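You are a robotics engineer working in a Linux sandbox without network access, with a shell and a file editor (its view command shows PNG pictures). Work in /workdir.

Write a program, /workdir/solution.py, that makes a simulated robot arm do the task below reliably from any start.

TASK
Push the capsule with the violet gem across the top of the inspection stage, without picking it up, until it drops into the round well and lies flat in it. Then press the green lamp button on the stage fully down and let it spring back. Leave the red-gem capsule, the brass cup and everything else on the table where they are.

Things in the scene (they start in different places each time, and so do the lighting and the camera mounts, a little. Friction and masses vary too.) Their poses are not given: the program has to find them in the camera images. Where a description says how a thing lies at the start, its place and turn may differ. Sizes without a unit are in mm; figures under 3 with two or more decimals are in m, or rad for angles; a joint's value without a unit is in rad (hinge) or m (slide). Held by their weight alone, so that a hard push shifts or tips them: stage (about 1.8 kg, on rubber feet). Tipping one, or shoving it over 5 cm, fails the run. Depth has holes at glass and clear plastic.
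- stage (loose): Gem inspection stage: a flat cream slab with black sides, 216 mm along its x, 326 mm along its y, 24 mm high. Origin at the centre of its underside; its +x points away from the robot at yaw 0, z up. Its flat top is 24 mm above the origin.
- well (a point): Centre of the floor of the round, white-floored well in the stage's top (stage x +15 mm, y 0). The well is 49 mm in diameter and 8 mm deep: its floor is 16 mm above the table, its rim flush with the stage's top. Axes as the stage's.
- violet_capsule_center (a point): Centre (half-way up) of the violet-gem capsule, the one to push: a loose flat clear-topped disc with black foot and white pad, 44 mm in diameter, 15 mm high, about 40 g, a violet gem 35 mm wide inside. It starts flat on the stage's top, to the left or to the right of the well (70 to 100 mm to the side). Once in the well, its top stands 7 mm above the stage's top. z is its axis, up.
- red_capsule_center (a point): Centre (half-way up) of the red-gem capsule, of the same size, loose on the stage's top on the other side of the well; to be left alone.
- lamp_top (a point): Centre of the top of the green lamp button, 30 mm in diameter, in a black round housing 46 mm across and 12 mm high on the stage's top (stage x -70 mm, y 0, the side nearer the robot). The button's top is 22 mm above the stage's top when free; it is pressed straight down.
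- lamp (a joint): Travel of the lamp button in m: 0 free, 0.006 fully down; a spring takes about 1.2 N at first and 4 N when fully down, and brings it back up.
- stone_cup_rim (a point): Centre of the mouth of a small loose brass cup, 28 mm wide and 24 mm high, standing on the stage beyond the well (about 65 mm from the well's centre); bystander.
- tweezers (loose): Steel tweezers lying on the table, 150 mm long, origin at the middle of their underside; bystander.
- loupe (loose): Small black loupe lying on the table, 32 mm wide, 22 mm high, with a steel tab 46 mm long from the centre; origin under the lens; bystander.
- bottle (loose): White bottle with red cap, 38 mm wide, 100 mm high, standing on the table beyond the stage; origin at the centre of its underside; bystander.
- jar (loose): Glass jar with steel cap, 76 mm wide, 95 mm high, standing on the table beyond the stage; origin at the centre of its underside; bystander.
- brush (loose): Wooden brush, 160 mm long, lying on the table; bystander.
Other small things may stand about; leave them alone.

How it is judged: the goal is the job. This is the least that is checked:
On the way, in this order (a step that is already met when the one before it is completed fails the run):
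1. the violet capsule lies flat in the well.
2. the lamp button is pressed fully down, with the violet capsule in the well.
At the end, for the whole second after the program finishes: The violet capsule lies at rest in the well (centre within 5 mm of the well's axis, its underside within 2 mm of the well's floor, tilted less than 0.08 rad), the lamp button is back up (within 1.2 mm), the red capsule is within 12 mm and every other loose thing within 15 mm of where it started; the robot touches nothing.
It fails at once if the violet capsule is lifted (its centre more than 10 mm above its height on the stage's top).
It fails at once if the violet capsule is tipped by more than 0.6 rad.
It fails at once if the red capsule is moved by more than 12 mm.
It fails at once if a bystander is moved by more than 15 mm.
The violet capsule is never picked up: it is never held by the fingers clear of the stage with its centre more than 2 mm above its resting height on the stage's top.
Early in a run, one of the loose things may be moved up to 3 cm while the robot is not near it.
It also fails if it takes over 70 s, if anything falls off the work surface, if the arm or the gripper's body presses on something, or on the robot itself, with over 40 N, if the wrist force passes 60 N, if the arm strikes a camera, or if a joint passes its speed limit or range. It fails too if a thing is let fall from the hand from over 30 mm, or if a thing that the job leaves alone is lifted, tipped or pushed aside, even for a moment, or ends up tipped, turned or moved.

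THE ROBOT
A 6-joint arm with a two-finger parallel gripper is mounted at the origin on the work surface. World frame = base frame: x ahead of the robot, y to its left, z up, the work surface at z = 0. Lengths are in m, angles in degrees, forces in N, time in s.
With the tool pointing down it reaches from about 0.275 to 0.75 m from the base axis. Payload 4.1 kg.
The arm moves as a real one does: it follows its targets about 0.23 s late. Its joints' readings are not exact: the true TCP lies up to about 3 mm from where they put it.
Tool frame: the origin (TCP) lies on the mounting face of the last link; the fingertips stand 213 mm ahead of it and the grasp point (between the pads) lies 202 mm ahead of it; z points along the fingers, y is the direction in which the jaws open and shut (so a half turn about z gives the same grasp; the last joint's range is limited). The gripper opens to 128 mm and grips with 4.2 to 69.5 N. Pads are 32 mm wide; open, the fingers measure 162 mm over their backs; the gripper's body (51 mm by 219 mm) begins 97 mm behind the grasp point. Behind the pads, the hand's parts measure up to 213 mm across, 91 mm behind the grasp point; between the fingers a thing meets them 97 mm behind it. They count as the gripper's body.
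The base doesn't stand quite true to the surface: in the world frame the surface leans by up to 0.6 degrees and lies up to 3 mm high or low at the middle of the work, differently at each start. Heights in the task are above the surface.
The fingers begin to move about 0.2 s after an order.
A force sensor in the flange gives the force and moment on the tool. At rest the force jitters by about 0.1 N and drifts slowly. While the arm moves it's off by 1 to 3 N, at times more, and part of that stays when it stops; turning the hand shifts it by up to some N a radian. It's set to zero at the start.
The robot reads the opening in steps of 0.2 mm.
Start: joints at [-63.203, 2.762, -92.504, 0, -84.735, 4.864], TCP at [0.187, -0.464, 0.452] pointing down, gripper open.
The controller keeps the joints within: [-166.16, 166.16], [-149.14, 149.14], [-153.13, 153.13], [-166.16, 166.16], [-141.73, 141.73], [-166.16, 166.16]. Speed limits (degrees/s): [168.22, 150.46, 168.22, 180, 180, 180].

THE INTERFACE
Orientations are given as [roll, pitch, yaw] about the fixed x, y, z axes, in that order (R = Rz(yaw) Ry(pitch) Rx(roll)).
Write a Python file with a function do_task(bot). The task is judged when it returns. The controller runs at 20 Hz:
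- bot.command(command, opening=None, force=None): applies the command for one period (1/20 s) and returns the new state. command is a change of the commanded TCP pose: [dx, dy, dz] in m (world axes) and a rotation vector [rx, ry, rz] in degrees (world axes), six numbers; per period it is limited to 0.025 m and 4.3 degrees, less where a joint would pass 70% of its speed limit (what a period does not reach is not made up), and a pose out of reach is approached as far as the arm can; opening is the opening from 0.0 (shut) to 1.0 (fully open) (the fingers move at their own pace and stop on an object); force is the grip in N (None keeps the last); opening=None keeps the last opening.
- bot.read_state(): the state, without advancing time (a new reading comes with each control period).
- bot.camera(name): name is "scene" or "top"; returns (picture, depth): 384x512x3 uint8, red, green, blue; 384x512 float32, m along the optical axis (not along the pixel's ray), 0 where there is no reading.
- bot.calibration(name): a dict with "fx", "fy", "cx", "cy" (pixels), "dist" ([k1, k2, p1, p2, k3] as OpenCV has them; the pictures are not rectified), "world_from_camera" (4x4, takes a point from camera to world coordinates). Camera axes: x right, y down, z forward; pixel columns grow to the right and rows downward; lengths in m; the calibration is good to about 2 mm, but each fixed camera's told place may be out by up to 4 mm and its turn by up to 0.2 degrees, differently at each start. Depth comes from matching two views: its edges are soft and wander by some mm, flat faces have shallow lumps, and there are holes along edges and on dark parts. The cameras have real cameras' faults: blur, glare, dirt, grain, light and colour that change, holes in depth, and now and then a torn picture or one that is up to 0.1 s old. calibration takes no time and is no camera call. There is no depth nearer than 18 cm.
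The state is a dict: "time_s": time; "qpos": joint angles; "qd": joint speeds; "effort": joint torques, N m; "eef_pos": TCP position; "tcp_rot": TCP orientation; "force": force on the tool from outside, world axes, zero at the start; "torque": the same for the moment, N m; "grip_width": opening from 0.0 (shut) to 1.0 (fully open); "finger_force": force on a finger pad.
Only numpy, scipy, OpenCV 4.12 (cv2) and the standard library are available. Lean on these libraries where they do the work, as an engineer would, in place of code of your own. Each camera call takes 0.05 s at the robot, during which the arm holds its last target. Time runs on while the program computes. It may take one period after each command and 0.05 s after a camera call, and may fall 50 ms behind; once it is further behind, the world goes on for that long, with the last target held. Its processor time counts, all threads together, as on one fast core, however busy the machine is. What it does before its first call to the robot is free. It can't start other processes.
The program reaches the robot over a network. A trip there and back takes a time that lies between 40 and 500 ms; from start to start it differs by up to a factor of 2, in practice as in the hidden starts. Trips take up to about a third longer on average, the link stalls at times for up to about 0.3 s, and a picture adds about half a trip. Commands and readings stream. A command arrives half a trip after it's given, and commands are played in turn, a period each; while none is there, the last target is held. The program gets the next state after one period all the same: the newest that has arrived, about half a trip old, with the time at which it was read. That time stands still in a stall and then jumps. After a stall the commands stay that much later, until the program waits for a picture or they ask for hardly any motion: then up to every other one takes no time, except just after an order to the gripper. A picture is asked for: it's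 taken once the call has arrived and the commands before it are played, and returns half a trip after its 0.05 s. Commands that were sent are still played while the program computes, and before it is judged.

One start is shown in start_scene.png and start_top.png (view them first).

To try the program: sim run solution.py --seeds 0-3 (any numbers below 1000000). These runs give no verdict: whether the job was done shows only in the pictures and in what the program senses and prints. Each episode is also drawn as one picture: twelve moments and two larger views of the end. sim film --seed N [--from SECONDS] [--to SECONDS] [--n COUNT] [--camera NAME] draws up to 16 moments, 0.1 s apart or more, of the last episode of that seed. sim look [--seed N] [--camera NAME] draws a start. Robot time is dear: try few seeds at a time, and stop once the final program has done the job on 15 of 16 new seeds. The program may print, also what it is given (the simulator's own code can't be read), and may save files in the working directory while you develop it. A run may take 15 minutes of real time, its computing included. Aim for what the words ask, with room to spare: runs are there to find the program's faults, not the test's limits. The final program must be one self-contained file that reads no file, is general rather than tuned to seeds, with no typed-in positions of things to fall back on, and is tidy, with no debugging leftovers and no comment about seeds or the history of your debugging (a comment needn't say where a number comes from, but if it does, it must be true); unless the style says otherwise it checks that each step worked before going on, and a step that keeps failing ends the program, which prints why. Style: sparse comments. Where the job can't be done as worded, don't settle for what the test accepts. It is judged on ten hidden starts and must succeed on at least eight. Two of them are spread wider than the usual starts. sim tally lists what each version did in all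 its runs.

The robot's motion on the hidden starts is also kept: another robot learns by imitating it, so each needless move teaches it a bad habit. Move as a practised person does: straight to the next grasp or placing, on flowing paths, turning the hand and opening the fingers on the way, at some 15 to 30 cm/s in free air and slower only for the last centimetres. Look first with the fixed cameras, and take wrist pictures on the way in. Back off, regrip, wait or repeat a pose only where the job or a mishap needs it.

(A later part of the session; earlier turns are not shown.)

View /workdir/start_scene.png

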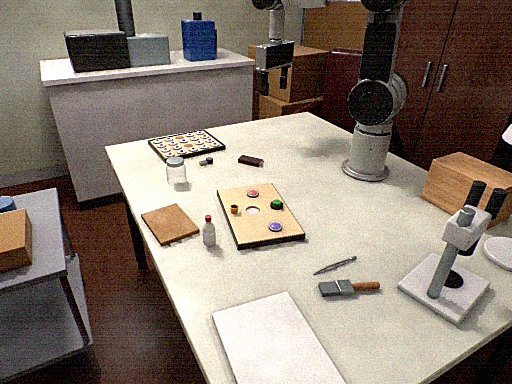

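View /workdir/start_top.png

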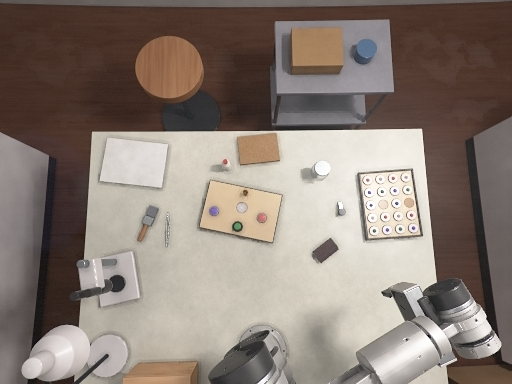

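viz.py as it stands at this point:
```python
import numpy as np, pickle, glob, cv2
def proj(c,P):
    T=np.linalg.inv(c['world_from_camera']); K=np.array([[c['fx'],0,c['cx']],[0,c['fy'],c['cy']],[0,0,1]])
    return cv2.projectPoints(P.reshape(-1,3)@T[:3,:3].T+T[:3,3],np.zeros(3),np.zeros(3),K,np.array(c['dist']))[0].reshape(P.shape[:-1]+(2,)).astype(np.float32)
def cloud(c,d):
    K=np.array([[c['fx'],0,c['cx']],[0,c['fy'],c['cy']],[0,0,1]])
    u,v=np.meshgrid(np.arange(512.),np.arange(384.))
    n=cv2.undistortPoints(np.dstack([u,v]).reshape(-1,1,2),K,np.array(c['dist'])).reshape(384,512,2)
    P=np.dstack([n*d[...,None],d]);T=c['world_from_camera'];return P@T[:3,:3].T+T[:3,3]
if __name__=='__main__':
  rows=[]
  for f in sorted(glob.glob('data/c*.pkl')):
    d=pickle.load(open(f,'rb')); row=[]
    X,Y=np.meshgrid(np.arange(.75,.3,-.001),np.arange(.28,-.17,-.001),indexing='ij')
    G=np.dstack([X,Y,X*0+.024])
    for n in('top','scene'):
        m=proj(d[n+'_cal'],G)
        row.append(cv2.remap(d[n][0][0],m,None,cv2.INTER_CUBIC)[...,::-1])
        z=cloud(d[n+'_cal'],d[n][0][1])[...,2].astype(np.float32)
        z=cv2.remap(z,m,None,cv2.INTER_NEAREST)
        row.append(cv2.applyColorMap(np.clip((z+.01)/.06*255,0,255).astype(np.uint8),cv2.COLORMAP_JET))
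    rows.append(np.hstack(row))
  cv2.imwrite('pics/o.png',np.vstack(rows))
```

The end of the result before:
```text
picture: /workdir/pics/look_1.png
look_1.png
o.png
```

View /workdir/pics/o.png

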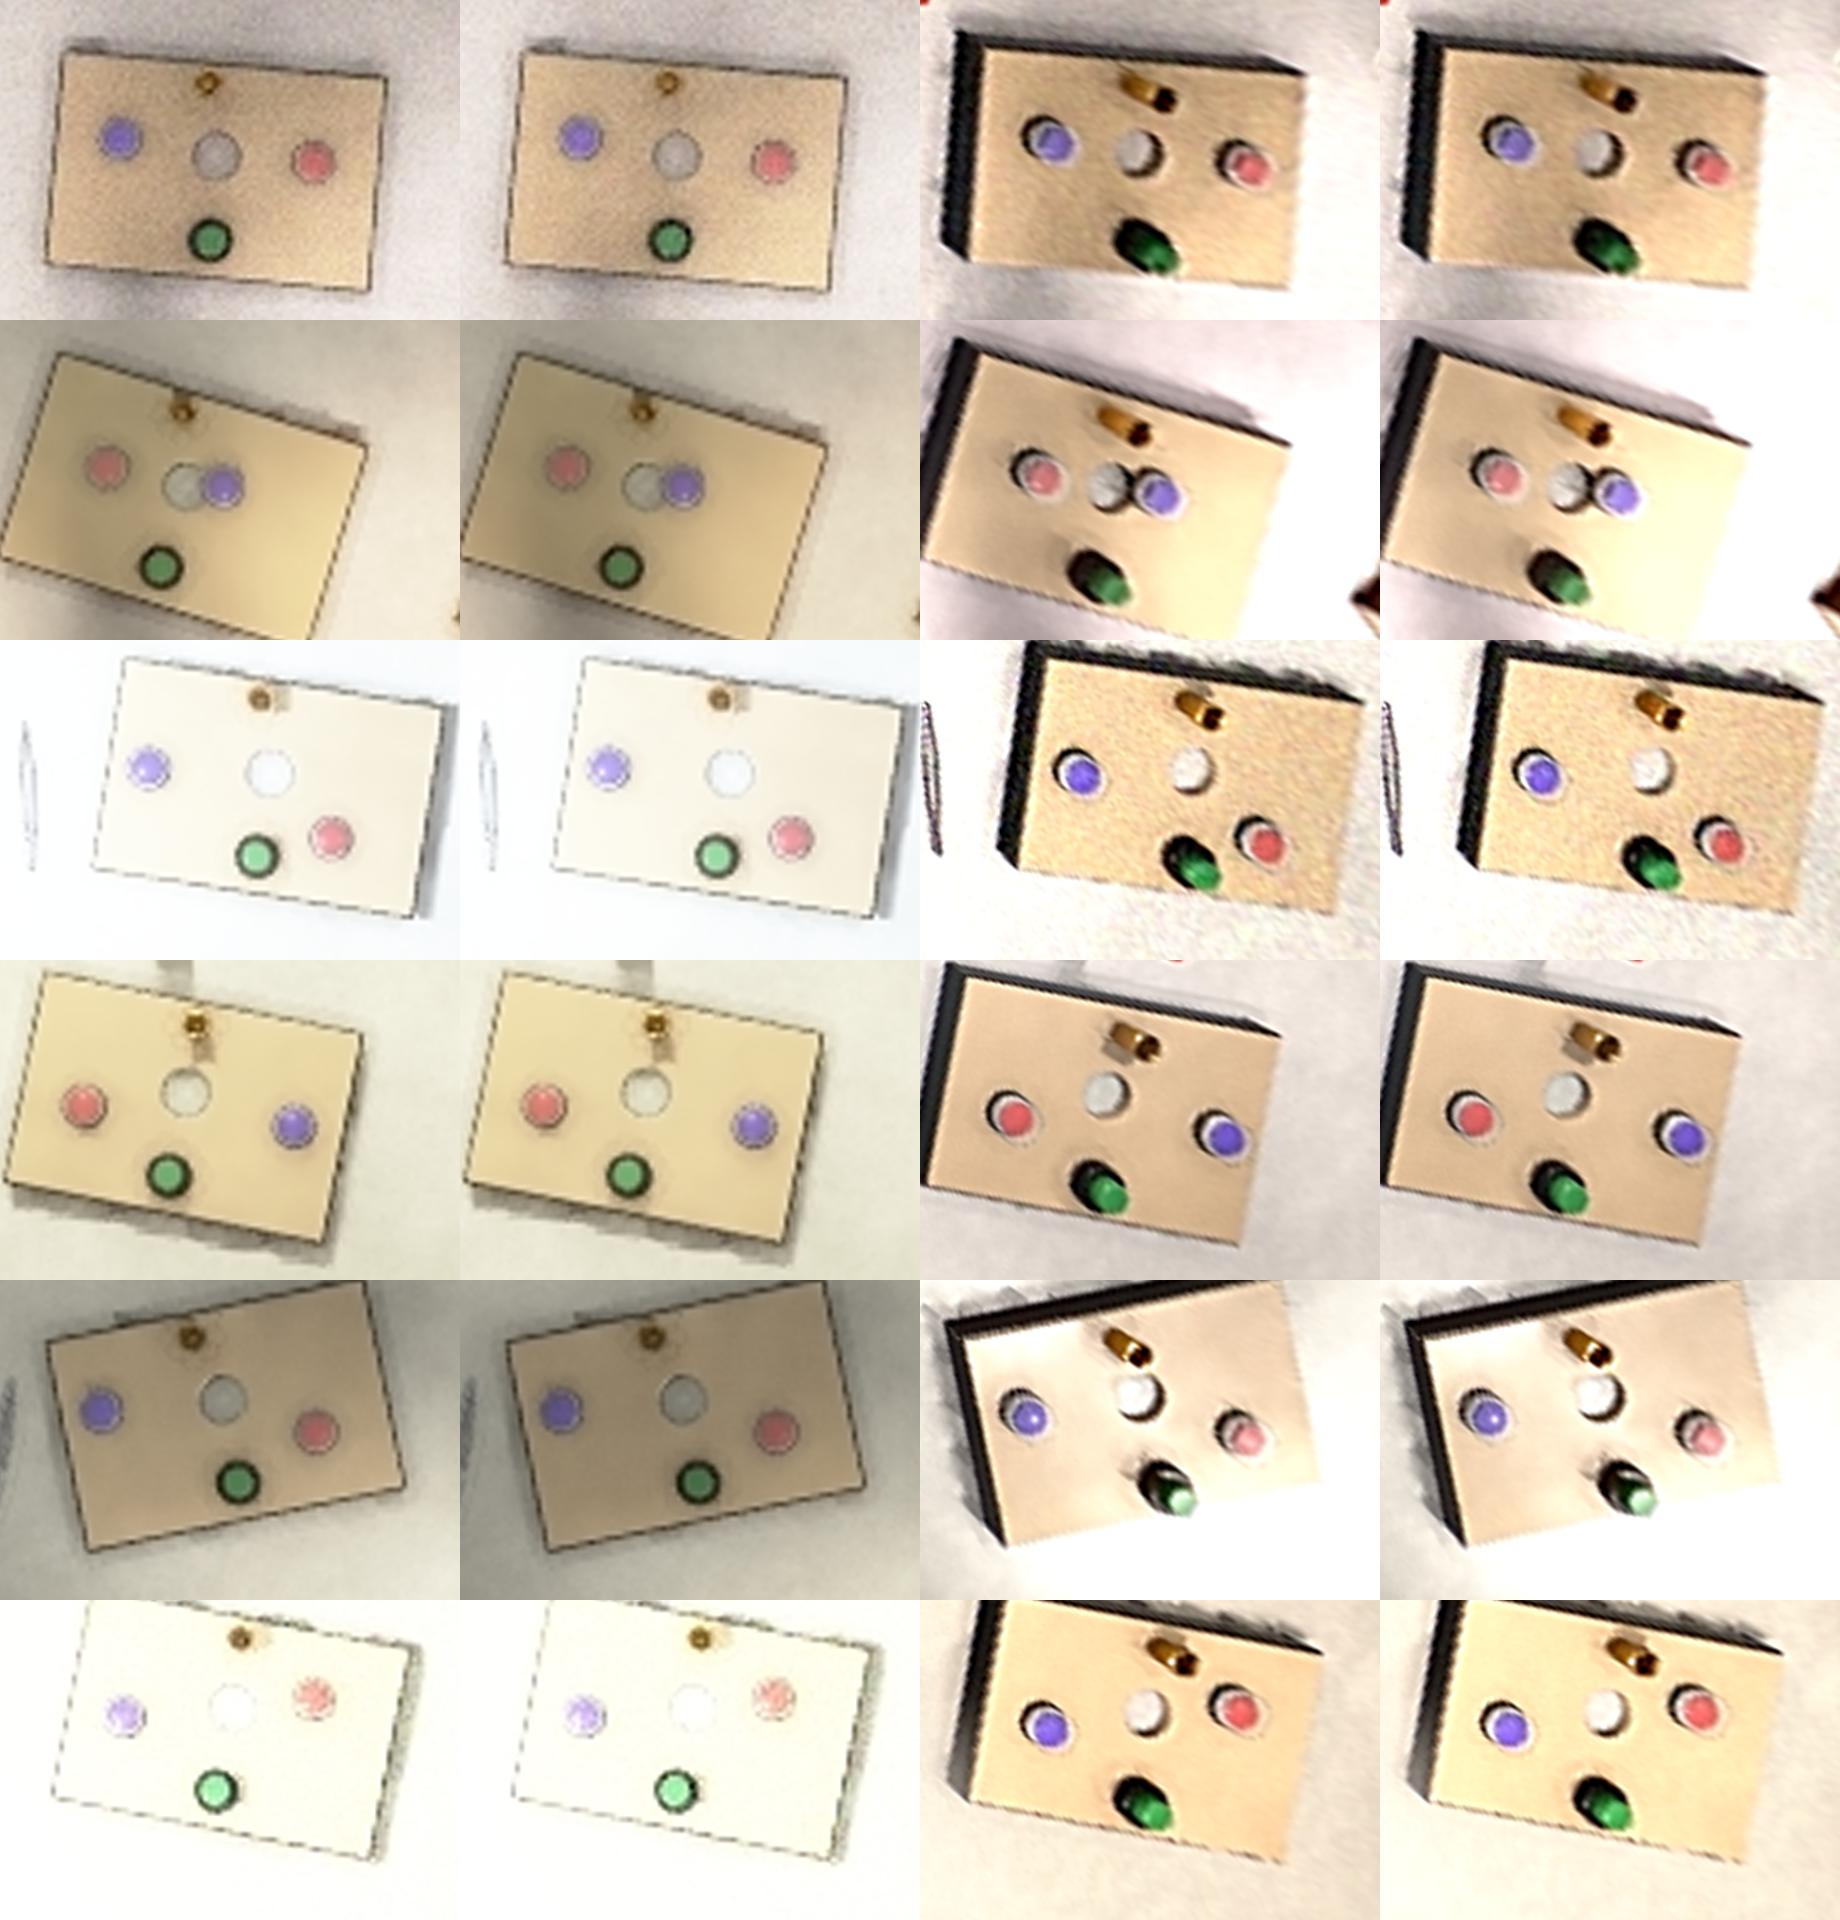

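```bash
cd /workdir; cat > probe.py <<'E'
import numpy as np, pickle
from scipy.spatial.transform import Rotation as R
def do_task(bot):
    s=bot.read_state(); p=s['eef_pos'].copy(); r=R.from_euler('xyz',s['tcp_rot'],degrees=True)
    log=[];ims=[]
    def step(q,rr,op=None):
        nonlocal p,r
        s=bot.command(np.r_[q-p,(rr*r.inv()).as_rotvec(degrees=True)],op);p=q.copy();r=rr
        log.append(np.r_[s['time_s'],p,s['eef_pos'],s['force'],s['grip_width'],s['tcp_rot']]);return s
    def go(q,yaw,T,op=None):
        p0=p.copy();r0=r;dv=(R.from_euler('xyz',[180,0,yaw],degrees=True)*r0.inv()).as_rotvec();n=int(T*20)
        for i in range(1,n+1):
            u=i/n;u=u*u*(3-2*u);step(p0+(np.array(q)-p0)*u,R.from_rotvec(dv*u)*r0,op)
    def hold(n):
        for i in range(n):step(p,r)
    go([.55,-.1,.55],-20,2.5,0.);go([.6,.36,.6],-45,2.5);hold(12);ims.append(bot.camera('scene'))
    go([.6,.36,.6],45,2);hold(12);ims.append(bot.camera('scene'))
    go([.6,.10,.30],0,2.5);go([.6,.10,.213+.024+.010],0,1);hold(15);ims.append(bot.camera('scene'))
    f0=log[-1][9];k=len(log)
    for i in range(100):
        s=step(p-[0,0,.0002],r)
        if s['force'][2]-f0>2:break
    hold(20)
    for i in range(30):step(p+[0,0,.0002],r)
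    hold(10)
    np.set_printoptions(precision=4,suppress=True,linewidth=200)
    for l in log[k-30:]:print(l[[0,3,4,5,6,7,8,9,10]])
    pickle.dump((log,ims),open('/workdir/probe.pkl','wb'))
E
sim run probe.py --seeds 0; python3 -c "
import pickle,cv2,numpy as np
l,ims=pickle.load(open('probe.pkl','rb'))
cv2.imwrite('pics/o.png',cv2.resize(np.hstack([i[0][...,::-1] for i in ims[:2]]),None,fx=2,fy=2,interpolation=cv2.INTER_CUBIC))"; ls pics
```

View /workdir/pics/o.png

```text
seed 0: ran (20.77 s)
  peaks (forces smoothed over 0.04 s; joint_speed as a share of its limit): {'wrist_N': 25.57, 'joint_speed': 0.37}
  printed:
    [11.725   0.2886  0.6001  0.1049  0.3061 -7.9615 -4.322   0.7787  0.0038]
    [11.775   0.2851  0.6001  0.1032  0.3042 -8.1779 -4.0746  0.2808  0.0038]
    [11.825   0.2813  0.6001  0.102   0.303  -8.6755 -3.7226  0.3582  0.0038]
    [11.875   0.2775  0.6002  0.1013  0.3021 -8.6335 -3.9763 -0.3401  0.0038]
    [11.925   0.2735  0.6004  0.101   0.3013 -7.9498 -3.8268  0.5142  0.0038]
    [11.975   0.2695  0.6005  0.1008  0.3003 -7.7134 -3.9855  0.0347  0.0038]
    [11.9833  0.2657  0.6005  0.1007  0.3001 -7.6152 -3.4502  0.5691  0.0038]
    [12.0333  0.2619  0.6006  0.1006  0.2985 -8.2071 -4.1649 -0.0393  0.0038]
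    [12.125   0.2584  0.6005  0.1005  0.2939 -7.4901 -3.9179  0.511   0.0038]
    [12.175   0.2553  0.6004  0.1003  0.2907 -7.9078 -3.6808 -0.1419  0.0038]
    [12.225   0.2525  0.6002  0.1002  0.2871 -8.4408 -3.2884  0.9598  0.0038]
    [12.2667  0.2502  0.6001  0.1001  0.2839 -8.7738 -3.1312  0.077   0.0038]
    [12.2833  0.2485  0.6001  0.1001  0.2826 -8.3372 -3.0117 -0.1508  0.0038]
    [12.3333  0.2474  0.6     0.1     0.2787 -7.9375 -2.7223  1.0683  0.0038]
    [12.425   0.247   0.6     0.0999  0.2716 -8.6912 -2.6006 -0.1893  0.0038]
    [12.4667  0.247   0.6     0.0999  0.2684 -8.758  -2.1598  0.5174  0.0038]
    [12.5167  0.247   0.6     0.0998  0.2648 -8.0836 -2.373  -0.2759  0.0038]
    [12.55    0.247   0.6     0.0998  0.2625 -8.2947 -2.6707  0.8612  0.0038]
    [12.5833  0.247   0.6     0.0998  0.2603 -8.0425 -2.8902 -0.0821  0.0038]
    [12.6333  0.247   0.6     0.0998  0.2572 -8.8146 -2.8976  0.7632  0.0038]
    [12.7083  0.247   0.5999  0.0998  0.2533 -8.3256 -3.9453  0.2872  0.0038]
    [12.7583  0.247   0.5999  0.0998  0.2513 -8.4635 -3.3889  0.3896  0.0038]
    [12.8083  0.247   0.5999  0.0998  0.2499 -7.9142 -2.5992 -0.0639  0.0038]
    [12.8667  0.247   0.5999  0.0998  0.2489 -8.3173 -3.5315  0.0886  0.0038]
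    [12.9167  0.247   0.6     0.0998  0.2485 -8.2382 -3.6747 -0.1212  0.0038]
    [12.9667  0.247   0.6001  0.0998  0.2485 -8.0129 -3.8164  0.6931  0.0038]
    [13.0167  0.247   0.6002  0.0998  0.2485 -7.6679 -3.6251  0.2359  0.0038]
    [13.0417  0.247   0.6002  0.0998  0.2485 -7.9953 -3.4879  0.6436  0.0038]
    [13.0917  0.247   0.6003  0.0998  0.2484 -8.1232 -3.3124  0.2399  0.0038]
    [13.175   0.247   0.6002  0.0998  0.2484 -8.1007 -3.4907  0.2115  0.0038]
    [13.625   0.2468  0.6001  0.0998  0.2477 -8.3955 -3.624   0.2127  0.0038]
    [13.675   0.2466  0.6001  0.0998  0.2477 -8.3522 -3.3259  0.2902  0.0038]
    [13.725   0.2464  0.6001  0.0998  0.2477 -8.7804 -3.7568  0.3881  0.0038]
    [13.775   0.2462  0.6001  0.0998  0.2477 -8.4263 -3.4844  0.3009  0.0038]
    [13.8083  0.246   0.6001  0.0998  0.2477 -8.6834 -3.437   0.2937  0.0038]
    [13.8583  0.2458  0.6001  0.0998  0.2477 -8.5598 -3.7573  0.1417  0.0038]
    [13.9333  0.2456  0.6001  0.0998  0.2477 -8.1712 -3.1509  0.6159  0.0038]
    [13.975   0.2454  0.6001  0.0998  0.2477 -8.6913 -3.5445  0.6918  0.0038]
    [14.025   0.2452  0.6001  0.0998  0.2477 -8.3445 -3.5555  0.3006  0.0038]
    [14.075   0.245   0.6001  0.0998  0.2476 -8.1279 -3.4026  0.3606  0.0038]
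    [14.1333  0.2448  0.6001  0.0998  0.2474 -8.1737 -3.3792  0.2032  0.0038]
    [14.1833  0.2446  0.6001  0.0998  0.2472 -8.2326 -3.3855  0.5029  0.0038]
    [14.2333  0.2444  0.6001  0.0998  0.247  -8.4005 -3.5754  0.4699  0.0038]
    [14.2667  0.2442  0.6001  0.0998  0.2468 -8.7804 -3.8776  0.4364  0.0038]
    [14.3167  0.244   0.6001  0.0998  0.2466 -8.578  -3.2675  0.5258  0.0038]
    [14.3583  0.2438  0.6001  0.0998  0.2464 -8.4818 -3.5936  0.0997  0.0038]
    [14.3917  0.2436  0.6001  0.0998  0.2463 -8.358  -3.4413  0.2411  0.0038]
    [14.4417  0.2434  0.6001  0.0998  0.2461 -8.1902 -3.4004  0.0817  0.0038]
    [14.525   0.2432  0.6001  0.0998  0.2458 -8.4353 -3.505   0.6313  0.0038]
    [14.5833  0.243   0.6001  0.0998  0.2456 -8.1013 -3.2447 -0.1401  0.0038]
    [14.6333  0.2428  0.6001  0.0998  0.2454 -8.3673 -3.985   0.0952  0.0038]
    [14.6583  0.2426  0.6001  0.0998  0.2453 -8.7012 -3.6079  0.0973  0.0038]
    [14.7083  0.2424  0.6001  0.0998  0.2451 -8.1662 -3.5643  0.1982  0.0038]
    [14.7833  0.2422  0.6001  0.0998  0.2448 -8.4107 -3.4318  0.3943  0.0038]
    [14.8333  0.242   0.6001  0.0998  0.2446 -8.7248 -3.5675  0.01    0.0038]
    [14.8833  0.2418  0.6001  0.0998  0.2444 -8.5311 -3.7735 -0.1292  0.0038]
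    [14.9333  0.2416  0.6001  0.0998  0.2442 -8.1805 -3.6384  0.052   0.0038]
    [14.9333  0.2414  0.6001  0.0998  0.2442 -8.1805 -3.6384  0.052   0.0038]
    [14.9667  0.2412  0.6001  0.0998  0.244  -8.387  -3.6246  0.4186  0.0038]
    [15.0167  0.241   0.6001  0.0998  0.2438 -8.681  -3.736   0.0271  0.0038]
    [15.1167  0.2408  0.6001  0.0998  0.2435 -8.2553 -3.56    0.1834  0.0038]
    [15.1667  0.2406  0.6001  0.0998  0.2432 -8.6923 -3.3388  0.3568  0.0038]
    [15.2167  0.2404  0.6001  0.0998  0.243  -8.2141 -3.556   0.1063  0.0038]
    [15.275   0.2402  0.6001  0.0998  0.2428 -8.1204 -3.7027  0.2015  0.0038]
    [15.3333  0.24    0.6001  0.0998  0.2426 -8.2846 -3.4304  0.1019  0.0038]
    [15.3833  0.2398  0.6001  0.0998  0.2424 -8.478  -3.8297  0.1248  0.0038]
    [15.4333  0.2396  0.6001  0.0998  0.2422 -8.3346 -3.5221  0.2138  0.0038]
    [15.4833  0.2394  0.6001  0.0998  0.242  -8.7203 -3.4602  0.404   0.0038]
    [15.525   0.2392  0.6001  0.0998  0.2418 -8.6323 -3.6922  0.0046  0.0038]
    [15.575   0.239   0.6001  0.0998  0.2416 -8.4427 -3.9347  0.6813  0.0038]
    [15.6     0.2388  0.6001  0.0998  0.2415 -8.2463 -4.2583  0.46    0.0038]
    [15.6417  0.2386  0.6001  0.0998  0.2413 -7.9896 -3.8709  0.1621  0.0038]
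    [15.6917  0.2384  0.6001  0.0998  0.2411 -8.2482 -3.7462 -0.0557  0.0038]
    [15.725   0.2382  0.6001  0.0998  0.241  -7.9877 -3.6457  0.3023  0.0038]
    [15.775   0.238   0.6001  0.0998  0.2408 -8.1386 -3.3802 -0.1372  0.0038]
    [15.8833  0.2378  0.6001  0.0998  0.2404 -7.8806 -3.5334 -0.0209  0.0038]
    [15.9167  0.2376  0.6001  0.0998  0.2403 -8.2023 -3.5098  0.0246  0.0038]
    [15.9667  0.2374  0.6001  0.0998  0.2401 -8.0921 -3.1855 -0.0093  0.0038]
    [15.9917  0.2372  0.6001  0.0998  0.24   -8.4787 -3.3937  0.3079  0.0038]
    [16.0417  0.237   0.6001  0.0998  0.2398 -8.1098 -3.74    0.2113  0.0038]
    [16.125   0.2368  0.6001  0.0998  0.2395 -7.8989 -3.2967 -0.1886  0.0038]
    [16.1667  0.2366  0.6001  0.0998  0.2393 -8.2882 -3.4017  1.3021  0.0038]
    [16.2167  0.2364  0.6001  0.0998  0.2393 -9.196  -3.0156  7.4261  0.0038]
    [ 16.2833   0.2364   0.6001   0.0998   0.2393 -10.3049  -2.9904   8.3643   0.0038]
    [ 16.3333   0.2364   0.6001   0.0998   0.2392 -10.731   -3.3347   9.4764   0.0038]
    [ 16.3833   0.2364   0.6001   0.0998   0.2392 -11.4089  -3.2632  11.9743   0.0038]
    [ 16.4      0.2364   0.6001   0.0998   0.2392 -11.7506  -3.3377  12.6622   0.0038]
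    [ 16.45     0.2364   0.6001   0.0998   0.2392 -12.3584  -2.5068  15.3111   0.0038]
    [ 16.4833   0.2364   0.6001   0.0998   0.2392 -12.5129  -2.7839  16.964    0.0038]
    [ 16.5333   0.2364   0.6001   0.0998   0.2392 -13.6144  -2.5773  19.1966   0.0038]
    [ 16.625    0.2364   0.6002   0.0998   0.2391 -14.381   -1.9683  22.3485   0.0038]
    [ 16.6833   0.2364   0.6002   0.0998   0.2391 -14.9733  -1.8006  23.3145   0.0038]
    [ 16.7333   0.2364   0.6002   0.0998   0.2391 -14.987   -1.7856  24.1575   0.0038]
    [ 16.75     0.2364   0.6002   0.0998   0.2391 -15.2827  -1.7124  24.0065   0.0038]
    [ 16.8      0.2364   0.6002   0.0998   0.2391 -15.046   -2.0192  24.5023   0.0038]
    [ 16.875    0.2364   0.6002   0.0998   0.2391 -15.2682  -1.766   24.355    0.0038]
    [ 16.925    0.2364   0.6002   0.0998   0.2391 -15.2484  -2.0066  24.5751   0.0038]
    [ 16.975    0.2364   0.6002   0.0998   0.2391 -15.4494  -2.0557  24.6145   0.0038]
    [ 17.0333   0.2364   0.6002   0.0998   0.2391 -15.3686  -2.0741  24.6698   0.0038]
    [ 17.0833   0.2364   0.6002   0.0998   0.2391 -15.2664  -2.02    24.7252   0.0038]
    [ 17.1167   0.2364   0.6002   0.0998   0.2391 -15.329   -2.0494  24.6627   0.0038]
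    [ 17.1583   0.2364   0.6002   0.0998   0.2391 -15.5607  -2.0913  24.7233   0.0038]
    [ 17.2083   0.2364   0.6002   0.0998   0.2391 -15.146   -1.9757  24.4321   0.0038]
    [ 17.2917   0.2366   0.6002   0.0998   0.2391 -15.4271  -2.5454  24.7134   0.0038]
    [ 17.3167   0.2368   0.6002   0.0998   0.2391 -15.1241  -2.2393  24.5471   0.0038]
    [ 17.3667   0.237    0.6002   0.0998   0.2391 -15.5349  -2.0104  24.5642   0.0038]
    [ 17.4333   0.2372   0.6002   0.0998   0.2391 -15.3357  -2.1368  24.4914   0.0038]
    [ 17.4833   0.2374   0.6002   0.0998   0.2391 -15.4901  -1.9726  24.3278   0.0038]
    [ 17.5333   0.2376   0.6002   0.0998   0.2391 -15.3293  -2.      24.3195   0.0038]
    [ 17.5833   0.2378   0.6002   0.0998   0.2391 -15.5704  -1.9984  24.8058   0.0038]
    [ 17.625    0.238    0.6002   0.0998   0.2391 -15.3787  -2.1648  24.6345   0.0038]
    [ 17.675    0.2382   0.6002   0.0998   0.2391 -15.3583  -2.1862  24.5264   0.0038]
    [ 17.6917   0.2384   0.6002   0.0998   0.2391 -15.2437  -2.0058  24.4343   0.0038]
    [ 17.7417   0.2386   0.6002   0.0998   0.2391 -15.6164  -2.1085  24.7966   0.0038]
    [ 17.8      0.2388   0.6002   0.0998   0.2391 -15.4114  -1.6031  24.624    0.0038]
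    [ 17.85     0.239    0.6002   0.0998   0.2391 -15.534   -1.918   24.127    0.0038]
    [ 17.925    0.2392   0.6002   0.0998   0.2391 -15.185   -1.8739  24.0895   0.0038]
    [ 17.975    0.2394   0.6002   0.0998   0.2391 -14.8242  -1.7648  22.8205   0.0038]
    [ 18.0333   0.2396   0.6002   0.0998   0.2391 -13.951   -2.0401  21.2148   0.0038]
    [ 18.0917   0.2398   0.6002   0.0998   0.2392 -13.6704  -2.1547  18.7611   0.0038]
    [ 18.1417   0.24     0.6002   0.0998   0.2392 -12.7551  -2.2466  16.46     0.0038]
    [ 18.175    0.2402   0.6002   0.0998   0.2392 -11.9852  -1.9692  14.2464   0.0038]
    [ 18.225    0.2404   0.6001   0.0998   0.2392 -11.6819  -2.4178  12.327    0.0038]
    [ 18.2583   0.2406   0.6001   0.0998   0.2392 -11.1781  -2.1373  11.1209   0.0038]
    [ 18.2917   0.2408   0.6001   0.0998   0.2392 -10.6982  -1.9524   9.573    0.0038]
    [ 18.3417   0.241    0.6001   0.0998   0.2393 -10.1203  -2.3215   7.3896   0.0038]
    [18.375   0.2412  0.6001  0.0998  0.2393 -9.9324 -1.8649  6.1778  0.0038]
    [18.475   0.2414  0.6001  0.0998  0.2393 -8.0537 -2.3016  1.5807  0.0038]
    [18.525   0.2416  0.6     0.0998  0.2394 -8.254  -3.4614  0.2633  0.0038]
    [18.575   0.2418  0.5999  0.0997  0.2395 -8.4272 -3.2522  0.4596  0.0038]
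    [18.625   0.242   0.5998  0.0997  0.2397 -8.3677 -3.0735 -0.644   0.0038]
    [18.6833  0.2422  0.5998  0.0997  0.24   -8.4588 -3.1047 -0.043   0.0038]
    [18.7333  0.2424  0.5998  0.0997  0.2404 -8.1776 -2.9895  0.1648  0.0038]
    [18.7833  0.2424  0.5999  0.0997  0.2408 -8.2936 -3.0349  0.075   0.0038]
    [18.8333  0.2424  0.5999  0.0997  0.2411 -8.4832 -2.7381 -0.0913  0.0038]
    [18.8833  0.2424  0.6     0.0998  0.2415 -7.8573 -3.255   0.0041  0.0038]
    [18.9417  0.2424  0.6001  0.0998  0.2418 -7.8552 -3.734  -0.0664  0.0038]
    [18.9917  0.2424  0.6001  0.0998  0.2421 -8.1658 -3.8817 -0.469   0.0038]
    [19.0417  0.2424  0.6001  0.0998  0.2423 -8.3006 -3.7146 -0.5176  0.0038]
    [19.0917  0.2424  0.6001  0.0998  0.2424 -8.2038 -3.9341 -0.6499  0.0038]
    [19.1333  0.2424  0.6001  0.0998  0.2426 -7.8946 -3.6698 -0.332   0.0038]
    [19.1833  0.2424  0.6001  0.0998  0.2428 -8.385  -3.7579 -0.0011  0.0038]
    [19.2167  0.2424  0.6001  0.0998  0.2429 -8.0929 -3.1852 -0.3135  0.0038]
seed 0 drawn, picture: /workdir/pics/film_11_0.png
1 run
film_11_0.png
look_1.png
o.png
```

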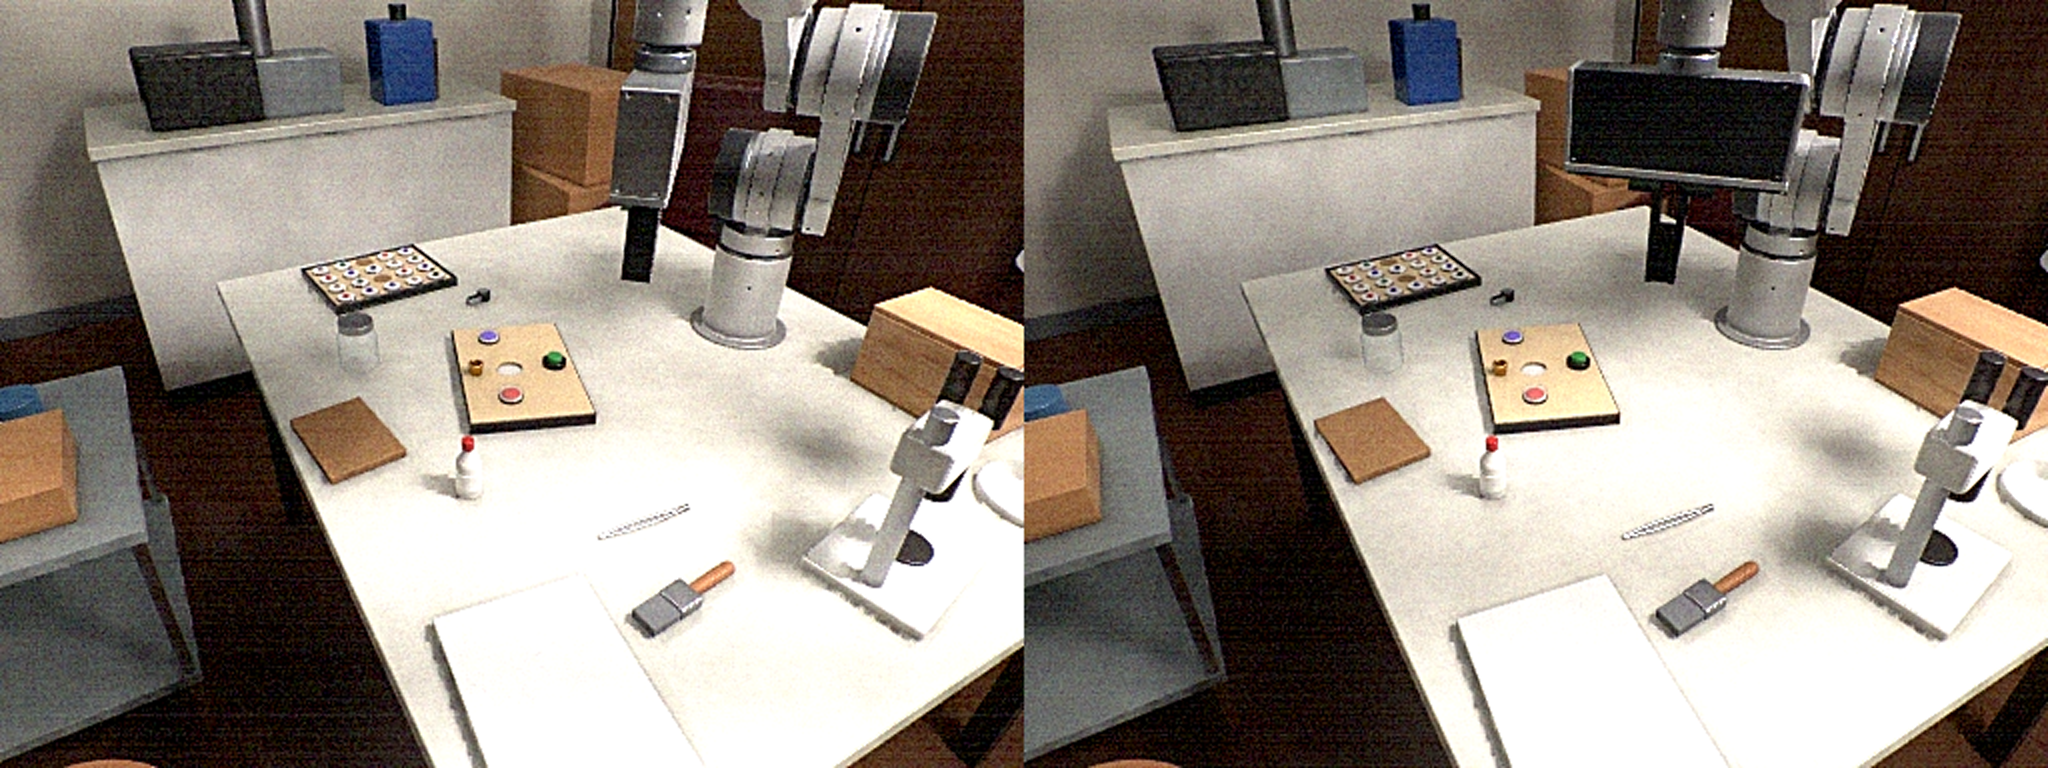

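```bash
cd /workdir; cat > v4.py <<'E'
from viz import *
l,ims=pickle.load(open('probe.pkl','rb'))
c=pickle.load(open('data/c0_17269.pkl','rb'))
out=[]
for f in sorted(glob.glob('data/c*.pkl')):
    d=pickle.load(open(f,'rb'))
    if abs(d['scene_cal']['world_from_camera'][0,3]-1.06815277)<1e-6: c=d['scene_cal']
for im,p,yaw in zip(ims,[(.6,.36,.6),(.6,.36,.6),(.6,.1,.2484)],[-45,45,0]):
    a=np.radians(yaw);ex=np.array([np.cos(a),np.sin(a),0]);ey=np.array([-np.sin(a),np.cos(a),0]);tip=np.array(p)-[0,0,.213]
    u=proj(c,tip[None])[0];x0,y0=int(u[0])-30,int(u[1])-55
    crop=cv2.resize((255*(im[0][y0:y0+70,x0:x0+60,::-1]/255)**.6).astype(np.uint8),None,fx=10,fy=10,interpolation=cv2.INTER_CUBIC)
    for h in (0,.04):
        P=np.array([tip+sx*.016*ex+sy*.017*ey+[0,0,h] for sx,sy in[(1,1),(1,-1),(-1,-1),(-1,1)]])
        cv2.polylines(crop,[((proj(c,P)-[x0,y0]+.5)*10).astype(np.int32)],True,(0,0,255),1)
    out.append(crop)
cv2.imwrite('pics/o.png',np.hstack(out))
E
python3 v4.py
```

View /workdir/pics/o.png

View /workdir/pics/film_11_0.png

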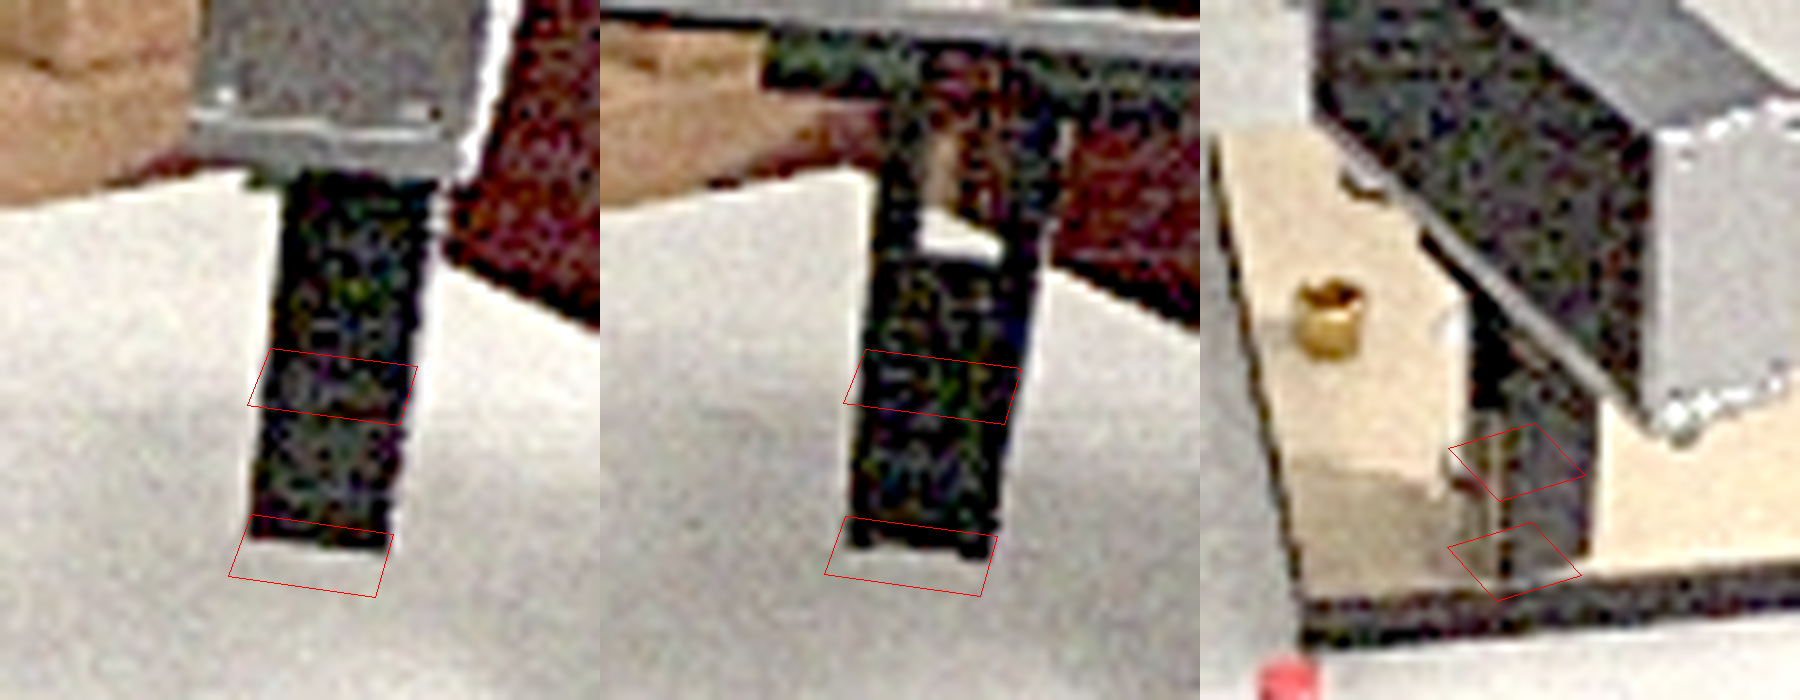

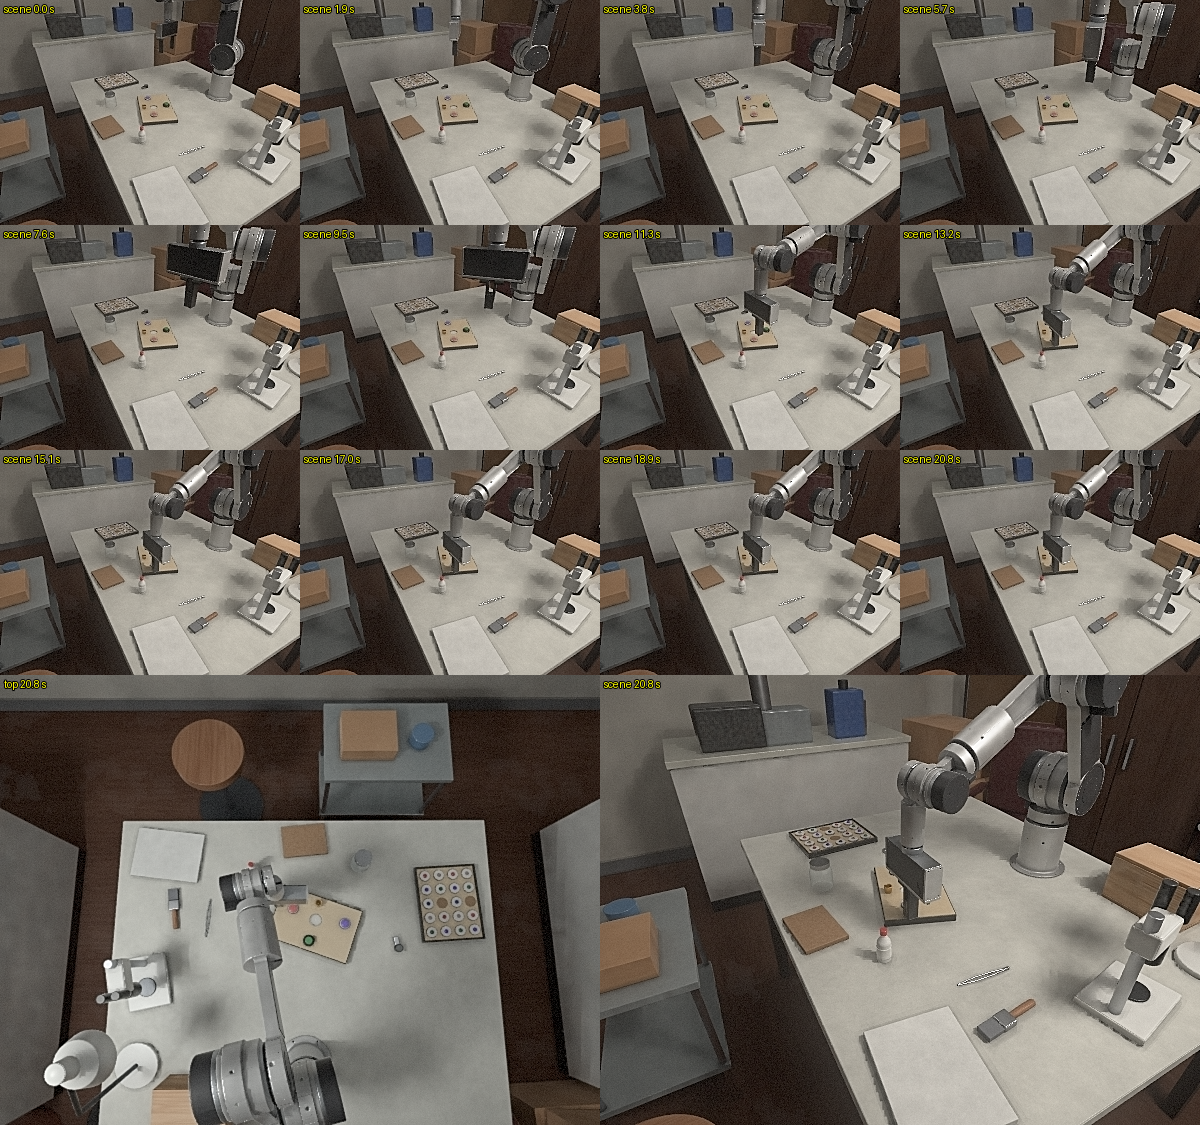

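```bash
cd /workdir; for s in $(seq 10 39); do sim look --seed $s --camera top | sed 's/picture: //' ; done > looks.txt; python3 -c "
import cv2,numpy as np
f=['pics/look_1.png']+open('looks.txt').read().split()[:29]
print(cv2.imread(f[0]).shape)
I=[cv2.resize(cv2.resize(cv2.imread(x),(512,384))[140:280,170:350],None,fx=2,fy=2,interpolation=cv2.INTER_CUBIC) for x in f]
cv2.imwrite('pics/o.png',np.vstack([np.hstack(I[i:i+5]) for i in range(0,30,5)]))"
```

View /workdir/pics/o.png

```text
(384, 512, 3)
```

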